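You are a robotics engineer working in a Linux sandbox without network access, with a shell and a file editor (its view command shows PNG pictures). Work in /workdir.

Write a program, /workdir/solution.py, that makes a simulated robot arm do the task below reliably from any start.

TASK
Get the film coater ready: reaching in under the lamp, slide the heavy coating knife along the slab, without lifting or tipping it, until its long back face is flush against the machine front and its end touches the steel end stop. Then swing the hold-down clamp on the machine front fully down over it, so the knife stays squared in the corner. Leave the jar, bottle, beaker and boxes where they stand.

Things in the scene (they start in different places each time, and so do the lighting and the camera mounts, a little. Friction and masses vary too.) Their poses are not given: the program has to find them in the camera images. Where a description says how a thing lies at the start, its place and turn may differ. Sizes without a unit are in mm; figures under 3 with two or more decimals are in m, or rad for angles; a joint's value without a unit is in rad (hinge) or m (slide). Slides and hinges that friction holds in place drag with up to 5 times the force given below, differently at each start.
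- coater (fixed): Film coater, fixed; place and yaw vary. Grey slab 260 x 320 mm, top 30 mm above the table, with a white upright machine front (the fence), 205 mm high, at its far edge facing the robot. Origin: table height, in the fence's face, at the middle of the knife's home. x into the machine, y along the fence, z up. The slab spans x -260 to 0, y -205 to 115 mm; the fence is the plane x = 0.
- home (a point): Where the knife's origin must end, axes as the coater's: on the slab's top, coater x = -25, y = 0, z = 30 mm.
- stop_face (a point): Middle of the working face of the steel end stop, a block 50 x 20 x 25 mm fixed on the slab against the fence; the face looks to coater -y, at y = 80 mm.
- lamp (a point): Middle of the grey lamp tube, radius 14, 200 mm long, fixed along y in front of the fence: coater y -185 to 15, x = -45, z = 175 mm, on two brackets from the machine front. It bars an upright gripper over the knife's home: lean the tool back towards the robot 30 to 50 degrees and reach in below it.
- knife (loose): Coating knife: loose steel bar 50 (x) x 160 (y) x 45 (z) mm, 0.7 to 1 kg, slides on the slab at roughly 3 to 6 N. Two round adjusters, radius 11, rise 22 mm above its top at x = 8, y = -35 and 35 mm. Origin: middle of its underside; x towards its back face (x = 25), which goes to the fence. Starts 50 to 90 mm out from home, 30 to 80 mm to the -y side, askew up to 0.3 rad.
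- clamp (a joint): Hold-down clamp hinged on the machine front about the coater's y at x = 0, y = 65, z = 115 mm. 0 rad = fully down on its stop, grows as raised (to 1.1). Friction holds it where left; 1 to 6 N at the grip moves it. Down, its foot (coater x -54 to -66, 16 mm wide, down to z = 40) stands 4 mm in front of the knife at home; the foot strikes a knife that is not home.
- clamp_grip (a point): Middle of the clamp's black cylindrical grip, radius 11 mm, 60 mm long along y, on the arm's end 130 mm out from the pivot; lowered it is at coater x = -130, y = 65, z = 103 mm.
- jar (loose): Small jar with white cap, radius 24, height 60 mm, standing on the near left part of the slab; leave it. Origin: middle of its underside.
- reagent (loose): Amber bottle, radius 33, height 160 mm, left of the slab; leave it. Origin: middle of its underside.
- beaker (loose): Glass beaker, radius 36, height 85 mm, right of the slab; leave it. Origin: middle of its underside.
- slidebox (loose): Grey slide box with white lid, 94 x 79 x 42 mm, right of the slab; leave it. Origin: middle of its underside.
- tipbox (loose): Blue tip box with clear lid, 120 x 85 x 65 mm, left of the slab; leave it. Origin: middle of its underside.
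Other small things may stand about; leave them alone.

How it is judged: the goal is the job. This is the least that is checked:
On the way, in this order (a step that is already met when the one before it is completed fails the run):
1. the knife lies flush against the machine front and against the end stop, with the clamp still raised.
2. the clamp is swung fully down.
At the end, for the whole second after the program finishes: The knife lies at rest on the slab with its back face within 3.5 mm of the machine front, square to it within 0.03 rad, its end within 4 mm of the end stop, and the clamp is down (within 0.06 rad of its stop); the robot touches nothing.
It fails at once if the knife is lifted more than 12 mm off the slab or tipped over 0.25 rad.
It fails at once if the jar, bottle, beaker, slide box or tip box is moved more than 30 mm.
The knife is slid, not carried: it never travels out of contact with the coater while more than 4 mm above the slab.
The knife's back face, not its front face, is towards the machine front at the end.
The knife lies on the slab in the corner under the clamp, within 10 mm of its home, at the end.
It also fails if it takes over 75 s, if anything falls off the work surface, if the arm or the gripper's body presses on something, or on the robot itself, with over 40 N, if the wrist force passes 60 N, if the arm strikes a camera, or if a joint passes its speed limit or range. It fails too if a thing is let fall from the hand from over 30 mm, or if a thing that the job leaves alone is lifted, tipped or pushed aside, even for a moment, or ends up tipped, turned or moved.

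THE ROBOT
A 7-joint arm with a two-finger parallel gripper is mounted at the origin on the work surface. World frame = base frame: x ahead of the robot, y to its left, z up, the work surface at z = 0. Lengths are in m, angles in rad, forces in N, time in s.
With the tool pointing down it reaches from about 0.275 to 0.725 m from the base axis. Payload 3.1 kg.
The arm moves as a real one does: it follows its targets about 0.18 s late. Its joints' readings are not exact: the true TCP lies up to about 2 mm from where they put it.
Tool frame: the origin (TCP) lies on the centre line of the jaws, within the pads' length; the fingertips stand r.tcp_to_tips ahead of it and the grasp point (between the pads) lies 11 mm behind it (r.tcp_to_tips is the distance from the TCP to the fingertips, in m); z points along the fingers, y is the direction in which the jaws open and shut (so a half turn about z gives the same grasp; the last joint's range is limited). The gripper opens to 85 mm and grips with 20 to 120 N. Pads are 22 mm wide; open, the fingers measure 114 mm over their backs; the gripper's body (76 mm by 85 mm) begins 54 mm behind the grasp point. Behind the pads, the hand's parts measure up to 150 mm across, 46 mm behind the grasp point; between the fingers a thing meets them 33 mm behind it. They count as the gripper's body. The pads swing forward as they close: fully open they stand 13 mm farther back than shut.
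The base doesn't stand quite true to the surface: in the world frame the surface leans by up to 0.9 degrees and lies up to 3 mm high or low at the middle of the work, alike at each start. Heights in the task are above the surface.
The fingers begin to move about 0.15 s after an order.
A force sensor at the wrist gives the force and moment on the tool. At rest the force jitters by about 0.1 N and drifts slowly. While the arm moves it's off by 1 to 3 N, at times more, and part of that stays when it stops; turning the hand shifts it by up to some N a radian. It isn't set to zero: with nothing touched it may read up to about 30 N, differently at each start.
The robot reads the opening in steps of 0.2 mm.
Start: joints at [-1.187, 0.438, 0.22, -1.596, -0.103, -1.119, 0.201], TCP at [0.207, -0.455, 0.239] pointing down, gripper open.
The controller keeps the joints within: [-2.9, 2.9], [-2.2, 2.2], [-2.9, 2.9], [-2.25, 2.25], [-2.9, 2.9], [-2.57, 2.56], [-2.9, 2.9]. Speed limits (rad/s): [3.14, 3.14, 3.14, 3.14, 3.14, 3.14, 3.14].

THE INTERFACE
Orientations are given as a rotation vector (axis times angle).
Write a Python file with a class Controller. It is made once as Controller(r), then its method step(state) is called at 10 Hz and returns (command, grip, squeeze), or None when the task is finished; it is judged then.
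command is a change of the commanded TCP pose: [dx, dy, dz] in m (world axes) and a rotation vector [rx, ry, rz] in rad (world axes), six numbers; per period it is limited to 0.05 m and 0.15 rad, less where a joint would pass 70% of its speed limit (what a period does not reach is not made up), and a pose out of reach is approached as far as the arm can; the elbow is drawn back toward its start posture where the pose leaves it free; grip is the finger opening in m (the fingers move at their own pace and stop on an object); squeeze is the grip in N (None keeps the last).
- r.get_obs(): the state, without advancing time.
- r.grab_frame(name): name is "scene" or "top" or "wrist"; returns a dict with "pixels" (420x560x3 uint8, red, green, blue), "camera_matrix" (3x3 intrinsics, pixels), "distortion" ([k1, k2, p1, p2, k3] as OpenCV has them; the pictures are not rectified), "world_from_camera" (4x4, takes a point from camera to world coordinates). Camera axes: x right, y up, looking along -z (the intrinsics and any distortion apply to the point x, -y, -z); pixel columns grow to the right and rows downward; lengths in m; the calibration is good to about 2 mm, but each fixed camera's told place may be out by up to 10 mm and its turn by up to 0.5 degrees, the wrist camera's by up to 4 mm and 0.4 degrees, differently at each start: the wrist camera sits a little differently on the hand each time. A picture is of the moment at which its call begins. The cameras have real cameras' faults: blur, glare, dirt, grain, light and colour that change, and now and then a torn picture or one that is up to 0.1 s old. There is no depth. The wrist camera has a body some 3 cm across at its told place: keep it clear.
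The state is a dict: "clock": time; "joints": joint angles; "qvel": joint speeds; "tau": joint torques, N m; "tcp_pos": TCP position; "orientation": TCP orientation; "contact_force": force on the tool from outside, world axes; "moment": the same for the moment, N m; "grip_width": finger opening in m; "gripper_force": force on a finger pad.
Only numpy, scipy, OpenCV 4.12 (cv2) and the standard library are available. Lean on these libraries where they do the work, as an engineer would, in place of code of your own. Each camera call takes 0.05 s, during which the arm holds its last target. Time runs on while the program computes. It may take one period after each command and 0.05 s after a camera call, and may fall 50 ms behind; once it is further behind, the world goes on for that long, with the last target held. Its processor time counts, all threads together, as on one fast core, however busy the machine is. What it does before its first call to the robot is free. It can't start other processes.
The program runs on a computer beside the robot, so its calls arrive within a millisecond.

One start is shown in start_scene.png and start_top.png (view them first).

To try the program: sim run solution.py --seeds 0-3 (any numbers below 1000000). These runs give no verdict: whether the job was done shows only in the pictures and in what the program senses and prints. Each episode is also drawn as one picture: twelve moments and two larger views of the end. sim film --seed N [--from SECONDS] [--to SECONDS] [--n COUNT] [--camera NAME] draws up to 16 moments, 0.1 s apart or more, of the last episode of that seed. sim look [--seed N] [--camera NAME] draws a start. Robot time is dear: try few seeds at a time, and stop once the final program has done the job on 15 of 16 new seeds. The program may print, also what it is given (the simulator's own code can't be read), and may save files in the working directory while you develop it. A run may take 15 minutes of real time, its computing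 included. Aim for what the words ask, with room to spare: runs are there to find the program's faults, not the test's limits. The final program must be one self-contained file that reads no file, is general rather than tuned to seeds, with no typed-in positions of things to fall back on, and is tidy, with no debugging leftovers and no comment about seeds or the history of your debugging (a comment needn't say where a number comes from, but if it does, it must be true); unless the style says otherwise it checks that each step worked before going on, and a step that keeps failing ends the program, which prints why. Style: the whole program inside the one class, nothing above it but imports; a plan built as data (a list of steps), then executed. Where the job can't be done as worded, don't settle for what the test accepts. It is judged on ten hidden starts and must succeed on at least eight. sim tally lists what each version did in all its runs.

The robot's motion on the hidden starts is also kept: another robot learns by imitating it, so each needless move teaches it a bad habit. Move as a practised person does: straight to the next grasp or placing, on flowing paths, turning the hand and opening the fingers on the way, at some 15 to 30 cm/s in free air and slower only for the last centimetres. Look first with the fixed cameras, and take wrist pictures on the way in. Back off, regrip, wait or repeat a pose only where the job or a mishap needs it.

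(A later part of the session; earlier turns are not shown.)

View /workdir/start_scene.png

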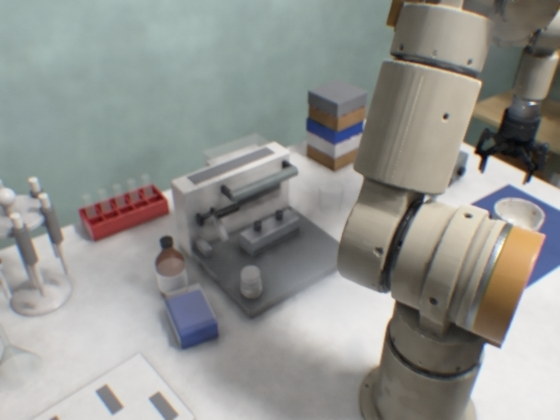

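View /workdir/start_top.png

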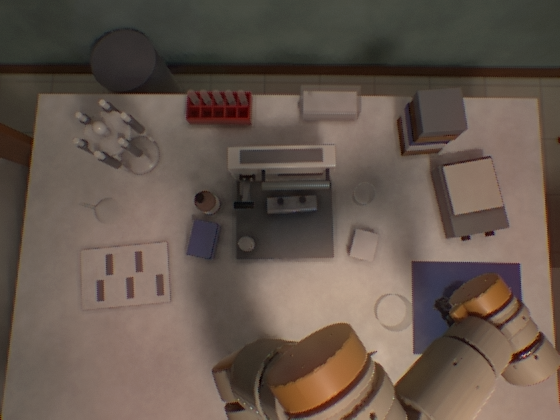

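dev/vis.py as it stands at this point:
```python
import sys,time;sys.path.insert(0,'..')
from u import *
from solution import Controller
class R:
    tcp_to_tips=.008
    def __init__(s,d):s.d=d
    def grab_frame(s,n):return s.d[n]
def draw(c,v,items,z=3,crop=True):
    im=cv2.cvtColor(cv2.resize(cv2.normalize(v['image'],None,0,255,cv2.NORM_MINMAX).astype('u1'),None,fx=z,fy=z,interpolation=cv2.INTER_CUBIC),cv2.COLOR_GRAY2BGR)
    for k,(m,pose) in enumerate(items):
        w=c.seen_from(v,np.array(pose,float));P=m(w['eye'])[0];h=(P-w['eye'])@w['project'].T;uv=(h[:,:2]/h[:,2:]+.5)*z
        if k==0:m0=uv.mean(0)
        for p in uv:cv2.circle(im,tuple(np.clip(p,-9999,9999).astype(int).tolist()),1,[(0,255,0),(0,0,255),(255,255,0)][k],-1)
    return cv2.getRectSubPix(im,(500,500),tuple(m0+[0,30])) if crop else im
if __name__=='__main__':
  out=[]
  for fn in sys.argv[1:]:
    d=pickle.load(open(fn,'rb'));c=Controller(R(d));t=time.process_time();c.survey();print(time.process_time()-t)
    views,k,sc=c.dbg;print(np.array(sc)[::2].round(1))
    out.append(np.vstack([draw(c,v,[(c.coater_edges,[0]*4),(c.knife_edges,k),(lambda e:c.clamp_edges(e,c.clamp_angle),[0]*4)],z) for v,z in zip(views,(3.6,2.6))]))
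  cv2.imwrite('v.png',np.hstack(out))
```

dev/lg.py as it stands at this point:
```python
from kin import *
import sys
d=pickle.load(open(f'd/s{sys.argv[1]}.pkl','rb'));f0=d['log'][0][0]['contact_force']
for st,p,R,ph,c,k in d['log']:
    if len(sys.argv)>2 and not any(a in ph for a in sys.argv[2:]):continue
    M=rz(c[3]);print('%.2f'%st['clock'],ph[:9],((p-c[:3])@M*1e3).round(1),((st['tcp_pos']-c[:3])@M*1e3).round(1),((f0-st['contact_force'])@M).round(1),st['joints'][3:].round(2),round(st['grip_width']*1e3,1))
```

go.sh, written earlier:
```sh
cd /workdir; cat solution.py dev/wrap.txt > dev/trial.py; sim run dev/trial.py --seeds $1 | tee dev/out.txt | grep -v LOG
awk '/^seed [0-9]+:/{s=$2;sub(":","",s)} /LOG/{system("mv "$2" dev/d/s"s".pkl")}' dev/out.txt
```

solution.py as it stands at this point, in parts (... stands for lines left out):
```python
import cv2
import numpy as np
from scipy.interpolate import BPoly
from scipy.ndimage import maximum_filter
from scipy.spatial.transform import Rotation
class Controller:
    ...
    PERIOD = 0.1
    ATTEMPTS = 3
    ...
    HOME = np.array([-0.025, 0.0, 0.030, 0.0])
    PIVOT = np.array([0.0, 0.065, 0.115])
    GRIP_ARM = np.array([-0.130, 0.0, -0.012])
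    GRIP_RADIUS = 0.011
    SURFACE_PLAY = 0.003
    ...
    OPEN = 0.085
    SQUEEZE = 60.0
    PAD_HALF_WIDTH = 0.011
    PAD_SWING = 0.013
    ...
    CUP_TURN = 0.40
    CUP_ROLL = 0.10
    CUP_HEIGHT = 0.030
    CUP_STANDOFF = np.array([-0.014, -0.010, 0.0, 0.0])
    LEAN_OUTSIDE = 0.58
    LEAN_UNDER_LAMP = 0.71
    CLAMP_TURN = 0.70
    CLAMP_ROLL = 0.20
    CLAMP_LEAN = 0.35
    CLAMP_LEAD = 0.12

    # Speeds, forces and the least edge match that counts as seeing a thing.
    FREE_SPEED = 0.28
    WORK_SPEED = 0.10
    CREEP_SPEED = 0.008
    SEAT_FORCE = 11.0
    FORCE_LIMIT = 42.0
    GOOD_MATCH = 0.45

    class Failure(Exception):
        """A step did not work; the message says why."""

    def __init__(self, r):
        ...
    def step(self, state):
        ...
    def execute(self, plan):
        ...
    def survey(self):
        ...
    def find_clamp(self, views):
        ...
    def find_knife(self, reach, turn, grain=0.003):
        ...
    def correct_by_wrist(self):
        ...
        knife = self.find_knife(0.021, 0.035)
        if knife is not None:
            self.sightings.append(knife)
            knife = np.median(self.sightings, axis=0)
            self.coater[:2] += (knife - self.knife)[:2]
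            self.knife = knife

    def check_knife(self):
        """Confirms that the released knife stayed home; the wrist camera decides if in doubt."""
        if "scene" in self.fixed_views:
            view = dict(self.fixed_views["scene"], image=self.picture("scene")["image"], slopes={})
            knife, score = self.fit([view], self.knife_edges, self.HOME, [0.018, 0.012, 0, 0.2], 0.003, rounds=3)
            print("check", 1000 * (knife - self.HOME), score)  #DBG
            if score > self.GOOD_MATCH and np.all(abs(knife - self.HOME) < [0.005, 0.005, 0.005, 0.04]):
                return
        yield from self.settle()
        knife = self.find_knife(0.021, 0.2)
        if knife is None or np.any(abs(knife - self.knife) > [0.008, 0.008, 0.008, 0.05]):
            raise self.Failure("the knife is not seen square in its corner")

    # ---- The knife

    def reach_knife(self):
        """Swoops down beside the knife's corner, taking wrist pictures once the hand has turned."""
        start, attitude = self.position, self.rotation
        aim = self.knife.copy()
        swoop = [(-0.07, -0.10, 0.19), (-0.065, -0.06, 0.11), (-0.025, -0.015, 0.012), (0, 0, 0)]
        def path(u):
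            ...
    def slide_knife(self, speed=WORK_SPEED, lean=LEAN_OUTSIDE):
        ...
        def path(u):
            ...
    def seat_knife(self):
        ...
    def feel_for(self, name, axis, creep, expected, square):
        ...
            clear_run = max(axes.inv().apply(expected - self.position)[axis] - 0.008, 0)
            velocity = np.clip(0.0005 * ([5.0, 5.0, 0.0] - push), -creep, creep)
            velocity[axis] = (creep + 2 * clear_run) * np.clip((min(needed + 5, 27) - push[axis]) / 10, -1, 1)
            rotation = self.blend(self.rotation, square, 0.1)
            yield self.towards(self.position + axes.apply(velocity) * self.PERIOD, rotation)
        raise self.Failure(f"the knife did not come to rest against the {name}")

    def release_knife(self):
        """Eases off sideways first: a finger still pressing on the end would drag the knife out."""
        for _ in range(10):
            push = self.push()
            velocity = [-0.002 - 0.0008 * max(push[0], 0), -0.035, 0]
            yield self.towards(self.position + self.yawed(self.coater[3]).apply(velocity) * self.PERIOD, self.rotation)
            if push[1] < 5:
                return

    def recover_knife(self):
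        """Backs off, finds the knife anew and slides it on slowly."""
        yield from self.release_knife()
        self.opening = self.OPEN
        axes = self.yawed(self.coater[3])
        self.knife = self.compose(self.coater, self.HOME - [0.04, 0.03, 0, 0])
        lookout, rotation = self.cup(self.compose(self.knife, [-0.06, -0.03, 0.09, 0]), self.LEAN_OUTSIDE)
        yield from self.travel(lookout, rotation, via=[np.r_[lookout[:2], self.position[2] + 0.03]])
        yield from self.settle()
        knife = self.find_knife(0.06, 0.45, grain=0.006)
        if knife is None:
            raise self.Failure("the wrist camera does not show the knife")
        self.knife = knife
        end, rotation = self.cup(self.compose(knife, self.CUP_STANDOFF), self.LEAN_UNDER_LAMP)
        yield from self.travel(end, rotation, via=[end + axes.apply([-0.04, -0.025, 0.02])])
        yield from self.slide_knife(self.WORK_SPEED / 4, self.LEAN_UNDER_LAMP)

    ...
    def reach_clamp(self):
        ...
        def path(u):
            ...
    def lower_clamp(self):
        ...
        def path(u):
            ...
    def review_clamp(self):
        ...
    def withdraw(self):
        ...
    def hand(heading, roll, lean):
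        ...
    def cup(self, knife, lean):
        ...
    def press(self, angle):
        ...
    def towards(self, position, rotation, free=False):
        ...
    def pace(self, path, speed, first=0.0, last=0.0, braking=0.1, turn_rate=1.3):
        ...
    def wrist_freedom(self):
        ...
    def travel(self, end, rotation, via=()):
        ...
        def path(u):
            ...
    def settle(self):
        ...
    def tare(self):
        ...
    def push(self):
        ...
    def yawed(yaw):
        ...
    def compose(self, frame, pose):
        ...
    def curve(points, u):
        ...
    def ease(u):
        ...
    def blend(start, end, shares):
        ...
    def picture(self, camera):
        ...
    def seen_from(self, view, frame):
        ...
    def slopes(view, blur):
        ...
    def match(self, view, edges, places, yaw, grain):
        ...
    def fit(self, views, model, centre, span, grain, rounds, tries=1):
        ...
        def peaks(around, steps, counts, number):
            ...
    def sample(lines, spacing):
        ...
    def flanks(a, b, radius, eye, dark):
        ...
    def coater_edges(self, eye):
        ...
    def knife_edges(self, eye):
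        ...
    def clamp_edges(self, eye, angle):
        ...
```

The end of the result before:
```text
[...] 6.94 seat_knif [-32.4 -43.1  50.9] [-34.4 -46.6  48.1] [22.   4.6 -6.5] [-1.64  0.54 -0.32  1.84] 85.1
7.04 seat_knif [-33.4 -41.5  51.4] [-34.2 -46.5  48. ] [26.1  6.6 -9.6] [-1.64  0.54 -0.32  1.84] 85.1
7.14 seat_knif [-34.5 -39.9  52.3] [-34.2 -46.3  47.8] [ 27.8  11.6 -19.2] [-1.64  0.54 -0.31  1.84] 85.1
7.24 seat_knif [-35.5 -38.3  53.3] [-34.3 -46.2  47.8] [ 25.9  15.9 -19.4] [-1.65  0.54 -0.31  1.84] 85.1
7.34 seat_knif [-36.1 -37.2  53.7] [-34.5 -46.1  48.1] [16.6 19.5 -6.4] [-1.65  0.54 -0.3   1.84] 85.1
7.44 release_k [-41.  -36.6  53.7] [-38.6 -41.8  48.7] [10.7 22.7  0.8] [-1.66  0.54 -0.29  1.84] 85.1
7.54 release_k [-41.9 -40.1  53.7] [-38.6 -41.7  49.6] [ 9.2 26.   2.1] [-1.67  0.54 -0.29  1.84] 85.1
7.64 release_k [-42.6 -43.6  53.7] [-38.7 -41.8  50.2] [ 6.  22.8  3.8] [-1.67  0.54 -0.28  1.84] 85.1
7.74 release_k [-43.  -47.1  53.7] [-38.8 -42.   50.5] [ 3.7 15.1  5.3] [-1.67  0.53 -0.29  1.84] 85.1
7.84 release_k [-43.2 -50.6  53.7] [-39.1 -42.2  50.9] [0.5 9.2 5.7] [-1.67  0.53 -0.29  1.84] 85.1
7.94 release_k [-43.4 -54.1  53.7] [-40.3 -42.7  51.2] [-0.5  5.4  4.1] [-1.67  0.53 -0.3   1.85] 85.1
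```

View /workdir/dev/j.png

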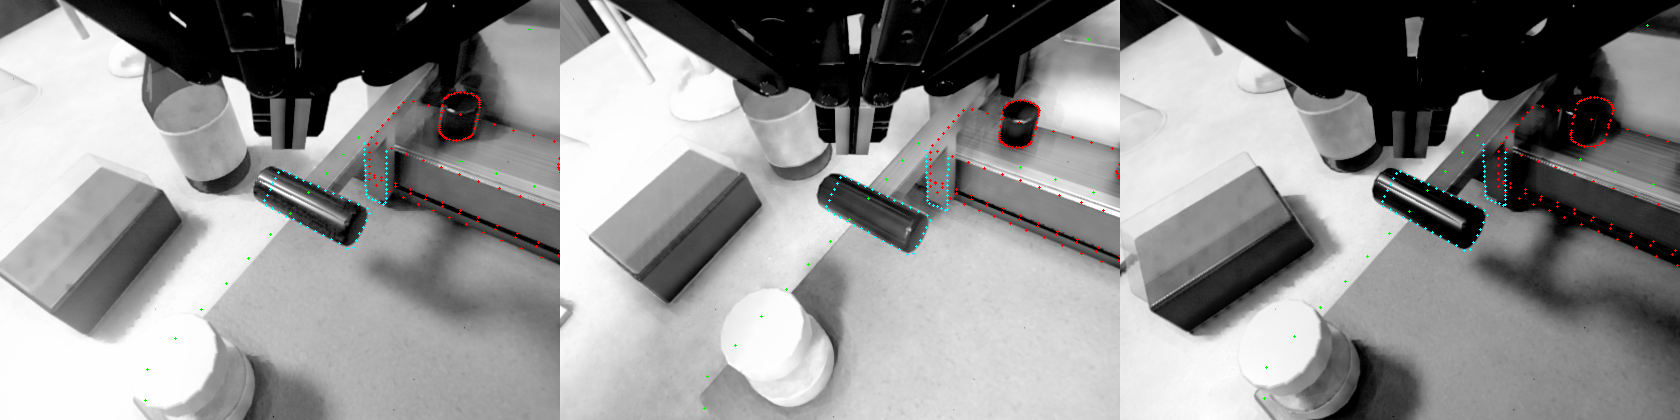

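```bash
cd /workdir/dev; cat > ck.py <<'E'
from vis import *
import io,contextlib
out=[]
for k in sys.argv[1:]:
    d=pickle.load(open(f'd/s{k}.pkl','rb'));c=Controller(R(d));co=d['log'][-1][4]
    with contextlib.redirect_stdout(io.StringIO()):c.survey()
    i=[f['cam'] for f in d['fr']].index('scene');d['scene']=d['fr'][i];v=dict(c.fixed_views['scene'],image=c.picture('scene')['image'],slopes={})
    ks,s=c.fit([v],c.knife_edges,c.HOME,[.018,.012,0,.2],.003,3)
    a=cv2.resize(draw(c,v,[(c.knife_edges,c.HOME),(c.knife_edges,ks),(c.coater_edges,[0]*4)],4),(560,560))
    out.append(np.vstack([a,d['fr'][min(i+1,len(d['fr'])-1)]['pixels'][::-1,::-1,::-1]]))
cv2.imwrite('j.png',np.hstack(out))
E
python3 ck.py 9 4 5; python3 lg.py 9 release reach_clamp | head -14;  python3 lg.py 4 release reach_clamp | head -14
```

View /workdir/dev/j.png

```text
7.44 release_k [-41.  -36.6  53.7] [-38.6 -41.8  48.7] [10.7 22.7  0.8] [-1.66  0.54 -0.29  1.84] 85.1
7.54 release_k [-41.9 -40.1  53.7] [-38.6 -41.7  49.6] [ 9.2 26.   2.1] [-1.67  0.54 -0.29  1.84] 85.1
7.64 release_k [-42.6 -43.6  53.7] [-38.7 -41.8  50.2] [ 6.  22.8  3.8] [-1.67  0.54 -0.28  1.84] 85.1
7.74 release_k [-43.  -47.1  53.7] [-38.8 -42.   50.5] [ 3.7 15.1  5.3] [-1.67  0.53 -0.29  1.84] 85.1
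7.84 release_k [-43.2 -50.6  53.7] [-39.1 -42.2  50.9] [0.5 9.2 5.7] [-1.67  0.53 -0.29  1.84] 85.1
7.94 release_k [-43.4 -54.1  53.7] [-40.3 -42.7  51.2] [-0.5  5.4  4.1] [-1.67  0.53 -0.3   1.85] 85.1
8.04 reach_cla [-49.  -57.8  54.9] [-42.1 -43.4  51.1] [-0.1  2.4  0.9] [-1.67  0.52 -0.3   1.84] 85.1
8.14 reach_cla [-59.9 -62.8  60. ] [-43.  -45.4  51.9] [ 0.1 -0.3  0.1] [-1.67  0.52 -0.31  1.84] 85.1
8.24 reach_cla [-75.1 -67.   71.5] [-45.4 -51.3  52.5] [-0.6 -0.2  1.3] [-1.67  0.51 -0.32  1.84] 85.1
8.34 reach_cla [-92.1 -68.   90.7] [-51.7 -57.1  57.3] [-0.8  0.7  0.8] [-1.68  0.51 -0.33  1.84] 85.1
8.44 reach_cla [-106.   -65.5  113.7] [-65.2 -60.3  65.2] [ 0.2 -0.2  1.9] [-1.69  0.5  -0.38  1.86] 85.1
8.54 reach_cla [-115.7  -59.8  138.2] [-83.1 -66.7  77.6] [2.6 2.4 0.2] [-1.68  0.47 -0.45  1.9 ] 85.1
8.64 reach_cla [-121.3  -51.5  163.3] [-97.6 -65.7  96.5] [1.5 0.1 1.1] [-1.66  0.42 -0.55  1.97] 79.5
8.74 reach_cla [-122.5  -40.7  188. ] [-107.5  -62.1  119.7] [1.4 0.  0.1] [-1.62  0.36 -0.67  2.04] 65.9
9.07 release_k [-43.4 -29.1  48.8] [-38.6 -41.8  50.5] [12.8 19.   3. ] [-1.74  1.79 -0.39  1.01] 85.1
9.17 release_k [-44.7 -32.6  48.8] [-38.6 -41.8  50.7] [12.6 19.3  2.3] [-1.74  1.79 -0.39  1.01] 85.1
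9.27 release_k [-45.6 -36.1  48.8] [-38.7 -42.   51.2] [ 8.5 13.7  4.1] [-1.74  1.79 -0.39  1.01] 85.1
9.37 release_k [-46.1 -39.6  48.8] [-39.  -42.   51.9] [ 3.8 10.2  5.7] [-1.74  1.79 -0.4   1.01] 85.1
9.47 release_k [-46.4 -43.1  48.8] [-39.4 -42.   52.4] [1.5 8.3 5.8] [-1.74  1.79 -0.41  1.01] 85.1
9.57 release_k [-46.7 -46.6  48.8] [-39.7 -42.2  53.2] [1.1 3.7 5.2] [-1.74  1.79 -0.42  1.01] 85.1
9.67 reach_cla [-52.2 -50.2  50.1] [-40.2 -42.7  53.9] [-0.   0.9  0. ] [-1.74  1.79 -0.43  1.01] 85.1
9.77 reach_cla [-62.8 -55.2  54.9] [-42.5 -45.   52.6] [-0.1 -0.6 -0.1] [-1.74  1.78 -0.44  1.01] 85.1
9.87 reach_cla [-77.8 -59.5  65.8] [-47.9 -49.2  50.6] [-0.6  0.1 -0.9] [-1.75  1.78 -0.44  1.01] 85.1
9.97 reach_cla [-93.7 -61.1  82.2] [-59.7 -53.8  47.9] [0.5 0.9 1.7] [-1.77  1.75 -0.45  1.02] 85.1
10.07 reach_cla [-107.1  -60.   100.8] [-72.3 -57.4  55.4] [ 0.7 -0.2  1.2] [-1.79  1.67 -0.45  1.11] 85.1
10.17 reach_cla [-119.3  -55.9  124.1] [-84.8 -63.   67.7] [0.3 0.4 0. ] [-1.8   1.52 -0.45  1.26] 85.1
10.27 reach_cla [-127.9  -49.3  148.3] [-99.6 -62.6  82. ] [ 1.3 -0.4  1.5] [-1.79  1.35 -0.47  1.45] 85.1
10.37 reach_cla [-132.6  -40.1  172.8] [-111.2  -58.3  101.8] [ 0.8 -0.1  1.4] [-1.76  1.17 -0.54  1.65] 79.5
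```

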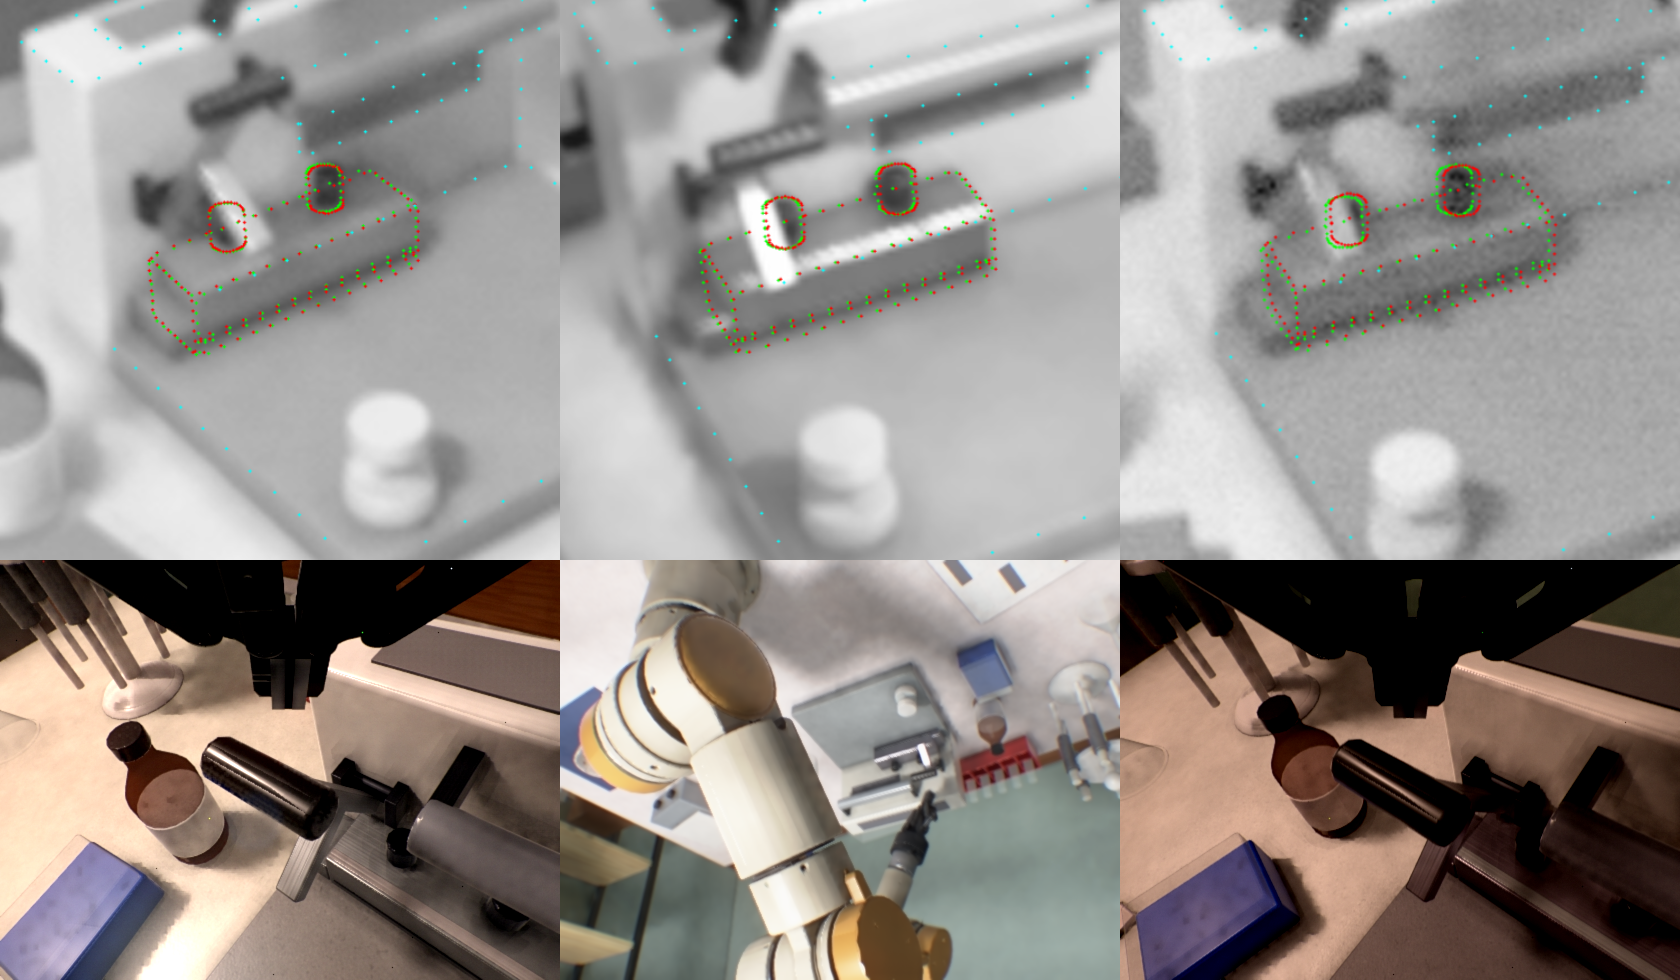

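```bash
cd /workdir; python3 - <<'E'
s=open('solution.py').read()
def rep(a,b):
    global s
    assert s.count(a)==1,a
    s=s.replace(a,b)
def between(a,b,new):
    global s
    i=s.index(a);j=s.index(b,i);s=s[:i]+new+s[j:]
between("    def check_knife","    # ---- The knife",'''    def check_knife(self):
        """Checks that the released knife stayed home. One that is askew also stands off the fence."""
        score = 0.0
        if "scene" in self.fixed_views:
            view = dict(self.fixed_views["scene"], image=self.picture("scene")["image"], slopes={})
            knife, score = self.fit([view], self.knife_edges, self.HOME - [0.010, 0.006, 0, 0],
                                    [0.012, 0.008, 0, 0], 0.002, rounds=2)
            print("check", 1000 * (knife - self.HOME), score)  #DBG
        if score < 0.7 * self.GOOD_MATCH:
            print("The scene camera does not show the seated knife; going by touch alone.")
        elif np.any(self.HOME - knife > 0.006):
            raise self.Failure("the knife is seen out of its corner")

''')
between("    def release_knife","    def recover_knife",'''    def release_knife(self):
        """Takes the load off, then eases sideways: a finger pressing on the end would drag the knife out."""
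        axes = self.yawed(self.coater[3])
        unloaded = self.state["tcp_pos"] + axes.apply([0, -0.003, 0])
        for position in np.linspace(self.position, unloaded, 4)[1:]:
            yield self.towards(position, self.rotation)
        for _ in range(5):
            yield self.towards(self.position + axes.apply([-0.001, -0.0035, 0]), self.rotation)
            if self.push()[1] < 3:
                return

''')
rep("SEAT_FORCE = 11.0","SEAT_FORCE = 10.0")
open('solution.py','w').write(s)
w=open('dev/wrap.txt').read()
w=w.replace("    def step(s, st):",'''    def withdraw(s):
        yield from super().withdraw()
        s.r.d['done'] = {n: s.r.r.grab_frame(n) for n in ('scene', 'wrist')}
        yield from s.travel(s.compose(s.coater, [-.115, -.10, .125, 0])[:3], s.hand(s.coater[3] + .85, .2, .5))
        yield from s.settle(); yield from s.settle()
    def step(s, st):''')
open('dev/wrap.txt','w').write(w)
E
cd dev; cat > insp.py <<'E'
from vis import *
out=[]
for k in sys.argv[1:]:
    d=pickle.load(open(f'd/s{k}.pkl','rb'));c=Controller(R(d));co=d['log'][-1][4];d.update(d['end']);w=c.seen_from(c.picture('wrist'),co)
    kw,s=c.fit([w],c.knife_edges,c.HOME,[.012,.012,.006,.08],.002,5,4)
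    v=c.seen_from(w,c.compose(kw,-c.HOME))
    fence=lambda e:c.sample([([(0,-205,30),(0,-85,30)],False)],.3)
    f,s2=c.fit([v],fence,[0]*4,[.008,0,0,0],.001,3)
    print(k,((kw-c.HOME)*1e3).round(1),'%.2f'%s,'fence foot beyond back face %.1f mm'%(f[0]*1e3),'%.2f'%s2)
    a=d['wrist']['pixels'][::-1,::-1,::-1]/255.;out.append(cv2.putText((a**np.clip(np.log(.5)/np.log(np.median(a)+1e-3),.4,2)*255).astype('u1').copy(),k,(5,410),0,1,(0,0,255),2))
out+=[out[0]*0]*(-len(out)%3)
cv2.imwrite('j.png',cv2.resize(np.vstack([np.hstack(out[i:i+3]) for i in range(0,len(out),3)]),None,fx=1.25,fy=1.25))
E
export OMP_NUM_THREADS=1; sh go.sh 9-14 | grep -vE "drawn|sight"; python3 insp.py 9 10 11 12 13 14; for k in 9 10 11 12; do python3 lg.py $k release reach_clamp | head -9|cut -c1-80; done
```

View /workdir/dev/j.png

```text
seed 9: ran (17.34 s, 0.14 s of it while the program computed)
  peaks (forces smoothed over 0.04 s; joint_speed as a share of its limit): {'wrist_N': 36.68, 'joint_speed': 0.39}
  printed:
    coater top [ 0.721  -0.018   0.      0.0743] 0.8939536
    coater scene [ 0.7079 -0.0155  0.      0.082 ] 0.7745293
    clamp 0.9750000000000001 0.8283044
    knife [-0.085  -0.036   0.03    0.2506] 0.88445234 [ 0.6325 -0.0593  0.03    0.3287]
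    miss [ 3.909  -4.1493 -0.5521] [ 9.9695 21.954  -0.0416] [ 0.7987 -3.8263  1.9029]
    check [1. 0. 0. 0.] 0.5399709
    stop -0.0027513727936733373 -0.05578912926924056 5.9902291149198845 [  4.2664   1.0989 -15.7047]
    The knife is in its corner and the clamp is down.
seed 10: ran (16.1 s, 0.2 s of it while the program computed)
  peaks (forces smoothed over 0.04 s; joint_speed as a share of its limit): {'wrist_N': 25.79, 'joint_speed': 0.46}
  printed:
    coater top [ 0.672   0.019   0.     -0.1115] 0.9715843
    coater scene [ 0.6814  0.0121  0.     -0.1115] 0.8729633
    clamp 0.775 0.75719917
    knife [-0.095  -0.075   0.03    0.2148] 0.80607224 [ 0.5739 -0.0484  0.03    0.1033]
    miss [-3.6132 -2.7229 -1.2235] [13.5074 19.906  -4.4452] [ 0.6136 -3.1777  1.7184]
    check [-2. -5.  0.  0.] 0.7742038
    stop -0.0026588156948086916 -0.03127794947802897 4.382056600211724 [  0.1064   6.7585 -14.3885]
    The knife is in its corner and the clamp is down.
seed 11: ran (26.44 s, 0.14 s of it while the program computed)
  peaks (forces smoothed over 0.04 s; joint_speed as a share of its limit): {'wrist_N': 28.91, 'joint_speed': 0.59}
  printed:
    coater top [ 0.628  -0.04    0.     -0.1362] 1.0475494
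    coater scene [ 0.6292 -0.035   0.     -0.1227] 0.8492078
    clamp 0.9500000000000001 0.78524196
    knife [-0.108  -0.033   0.03   -0.2386] 0.8187392 [ 0.5173 -0.0563  0.03   -0.3681]
    miss [-2.1717 -4.9443 -0.9849] [10.7222 19.5472 -5.0094] [ 1.0951 -0.1218  2.3959]
    check [  0. -11.   0.   0.] 0.66146946
    Attempt 1 to slide the knife home failed: the knife is seen out of its corner.
    miss [-0.1659  0.1111 -0.2999] [ 4.8976 14.9604 -2.8482] [ 0.6162 -3.8998  1.983 ]
    check [ 0. -2.  0.  0.] 0.42750114
    stop -0.00261118735833972 -0.06191692421704346 6.644094882200102 [  4.2376   7.0343 -16.2129]
    The knife is in its corner and the clamp is down.
seed 12: ran (28.13 s, 0.23 s of it while the program computed)
  peaks (forces smoothed over 0.04 s; joint_speed as a share of its limit): {'wrist_N': 26.09, 'joint_speed': 0.58}
  printed:
    coater top [ 0.687  0.113  0.    -0.096] 0.8185491
    coater scene [ 0.6976  0.1005  0.     -0.0921] 0.97934836
    clamp 0.8 0.8028661
    knife [-0.1    -0.069   0.03   -0.2267] 0.7310049 [ 0.5863  0.0474  0.03   -0.3207]
    miss [ 4.4464 -0.1923  1.4274] [13.9294 19.0253  4.5523] [ 0.6234 -0.1457  1.9585]
    check [ -2. -10.   0.   0.] 0.6472515
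    Attempt 1 to slide the knife home failed: the knife is seen out of its corner.
    miss [0.8098 0.1971 1.2227] [12.9837 18.4074  3.0761] [ 0.7375 -3.0064  1.6416]
    check [-2. -1.  0.  0.] 0.53577083
    stop -0.0020770593886027117 -0.025150154530226076 2.6200905402127157 [ -4.6431   5.0916 -12.8226]
    The knife is in its corner and the clamp is down.
seed 13: ran (27.14 s, 0.24 s of it while the program computed)
  peaks (forces smoothed over 0.04 s; joint_speed as a share of its limit): {'wrist_N': 29.9, 'joint_speed': 0.46}
  printed:
    coater top [ 0.717   0.016   0.     -0.0743] 0.78138334
    coater scene [ 0.707  -0.0009  0.     -0.0704] 0.9188597
    clamp 0.9750000000000001 0.9050689
    knife [-0.112  -0.033   0.03   -0.2863] 0.764671 [ 0.5979 -0.0173  0.03   -0.3587]
    miss [ 0.4383 -3.3396  0.9522] [ 9.7111 18.446  -2.1451] [ 0.2975 -0.3734  1.5126]
    check [  1. -10.   0.   0.] 0.53366166
    Attempt 1 to slide the knife home failed: the knife is seen out of its corner.
    miss [0.1969 0.1611 0.04  ] [ 7.1005 15.9484  2.3999] [ 0.4546 -3.5511  2.3475]
    check [ 0. -6.  0.  0.] 0.430327
    stop -0.002531656443820529 -0.05578912926924056 6.272264811942407 [  4.1958   3.4903 -18.6243]
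    The knife is in its corner and the clamp is down.
seed 14: ran (21.29 s, 0.24 s of it while the program computed)
  peaks (forces smoothed over 0.04 s; joint_speed as a share of its limit): {'wrist_N': 40.63, 'joint_speed': 0.38}
  printed:
    coater top [0.654  0.041  0.     0.1145] 0.8523681
    coater scene [0.6546 0.0435 0.     0.1165] 0.8829442
    clamp 0.7000000000000001 0.43955618
    knife [-0.089  -0.054   0.03    0.1193] 0.74223185 [ 0.5721 -0.0216  0.03    0.2348]
    Attempt 1 to slide the knife home failed: the knife did not come to rest against the end stop.
    miss [ 0.4369 -4.889  -0.1099] [11.8054 23.992  -1.1332] [ 0.4543 -3.7937  2.084 ]
    check [0. 0. 0. 0.] 0.30461052
    The scene camera does not show the seated knife; going by touch alone.
    stop -0.0023565846597379814 -0.043533539373634765 7.334961426551705 [  6.3122   1.9006 -13.6695]
    The knife is in its corner and the clamp is down.
6 run
9 [ 1.1  4.4 -3.9 13.4] 0.47 fence foot beyond back face -0.2 mm 1.01
10 [ 5.  -0.  -4.  13.4] 0.48 fence foot beyond back face 0.5 mm 0.62
11 [ 3.4  7.8 -3.3 -7.5] 0.46 fence foot beyond back face 0.2 mm 0.69
12 [-1.4 -0.9 -0.3  7.5] 0.39 fence foot beyond back face -2.0 mm 1.00
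13 [-3.  -0.4  0.5 13.4] 0.47 fence foot beyond back face -2.0 mm 0.85
14 [-3.7  0.5  3.9  6. ] 0.41 fence foot beyond back face 1.0 mm 0.84
7.54 release_k [-39.6 -36.9  51.9] [-38.6 -41.8  48.5] [10.5 22.5  0.4] [-1.66  
7.64 release_k [-39.1 -40.9  50.2] [-38.6 -41.7  49.4] [ 9.6 25.4  1.6] [-1.67  
7.74 release_k [-38.6 -44.8  48.5] [-38.6 -41.8  49.4] [ 8.6 23.1  1.6] [-1.67  
7.84 release_k [-39.6 -48.3  48.5] [-38.6 -42.   49.5] [ 6.7 15.7  2.9] [-1.67  
7.94 release_k [-40.6 -51.8  48.5] [-38.6 -42.2  48.9] [7.4 9.5 1.1] [-1.66  0.5
8.04 release_k [-41.6 -55.3  48.5] [-38.7 -42.6  48.2] [ 5.5  3.5 -0.4] [-1.66  
8.14 reach_cla [-47.2 -59.   49.8] [-38.9 -43.3  48.2] [ 1.8 -1.1  0.8] [-1.66  
8.24 reach_cla [-58.2 -64.1  55. ] [-39.5 -47.5  48.7] [-0.6  0.   0.2] [-1.66  
8.34 reach_cla [-73.7 -68.2  66.8] [-42.2 -54.1  48.6] [-0.9  0.6  0.4] [-1.66  
7.00 release_k [-38.8 -36.7  49. ] [-38.6 -41.8  47.9] [13.9 19.8 -4.2] [-2.    
7.10 release_k [-38.7 -40.8  48.4] [-38.6 -41.8  47.9] [13.7 21.5 -3.4] [-2.    
7.20 release_k [-38.6 -44.8  47.9] [-38.6 -41.8  47.9] [12.7 19.2 -4.2] [-2.    
7.30 release_k [-39.6 -48.3  47.9] [-38.5 -41.9  47.9] [13.3 16.6 -2.8] [-2.    
7.40 release_k [-40.6 -51.8  47.9] [-38.5 -42.2  48. ] [10.9  6.   1.2] [-2.    
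7.50 reach_cla [-46.  -55.4  49.1] [-38.6 -42.7  48.4] [ 5.1 -2.3  4.1] [-2.01  
7.60 reach_cla [-56.7 -60.4  53.9] [-38.7 -45.4  48.7] [ 2.6 -1.4  2.1] [-2.01  
7.70 reach_cla [-72.  -64.6  64.9] [-41.7 -49.8  48.8] [-0.7 -0.2  0.1] [-2.02  
7.80 reach_cla [-89.5 -65.9  83. ] [-50.8 -55.   51.1] [-0.2  0.7  0.8] [-2.04  
7.54 release_k [-39.7 -32.2  48.9] [-38.6 -41.8  48.1] [11.2 19.4 -5. ] [-1.81  
7.64 release_k [-39.1 -38.5  48.5] [-38.6 -41.8  48.1] [10.5 20.3 -4.3] [-1.81  
7.74 release_k [-38.6 -44.8  48.1] [-38.8 -41.9  48.1] [ 7.9 14.7 -3.6] [-1.81  
7.84 release_k [-39.6 -48.3  48.1] [-39.2 -42.4  48.4] [3.1 2.2 2.1] [-1.81  1.5
7.94 reach_cla [-45.1 -52.   49.4] [-38.8 -44.3  49.3] [ 6.5 -2.5  4.9] [-1.8   
8.04 reach_cla [-56.  -57.1  54.4] [-39.  -49.7  49.5] [ 4.9 -0.8  5. ] [-1.8   
8.14 reach_cla [-71.3 -61.3  65.9] [-39.6 -53.6  50.3] [-0.1 -0.6  0.6] [-1.8   
8.24 reach_cla [-88.3 -62.6  85. ] [-47.5 -56.1  51.2] [0.3 0.1 1. ] [-1.81  1.4
8.34 reach_cla [-102.5  -60.6  107.8] [-60.7 -62.6  58.2] [0.3 0.9 1.1] [-1.82  
9.78 release_k [-41.6 -31.2  48.7] [-38.6 -41.8  50.5] [14.2 18.6  4.7] [-1.69  
9.88 release_k [-40.1 -38.   49.6] [-38.6 -41.8  50.5] [13.6 19.2  1.9] [-1.69  
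9.98 release_k [-38.6 -44.8  50.5] [-38.7 -41.9  50.5] [ 8.3 14.   3.3] [-1.69  
10.08 release_k [-39.6 -48.3  50.5] [-39.  -42.2  50.8] [2.8 6.7 6. ] [-1.68  1.
10.18 reach_cla [-45.  -51.9  51.7] [-38.8 -43.5  51.6] [ 5.7 -3.5  5.6] [-1.68 
10.28 reach_cla [-55.6 -56.9  56.5] [-38.9 -49.3  51.2] [ 6.7 -1.6  5.6] [-1.68 
10.38 reach_cla [-70.1 -61.   66.8] [-39.5 -52.8  51.6] [ 1.5 -1.   2.2] [-1.68 
10.48 reach_cla [-81.6 -62.5  77.8] [-46.1 -57.2  55. ] [-0.3 -0.4  0.2] [-1.7  
10.58 reach_cla [-92.8 -62.5  91.1] [-58.3 -61.8  61.6] [ 0.3 -0.6  0.7] [-1.72
```

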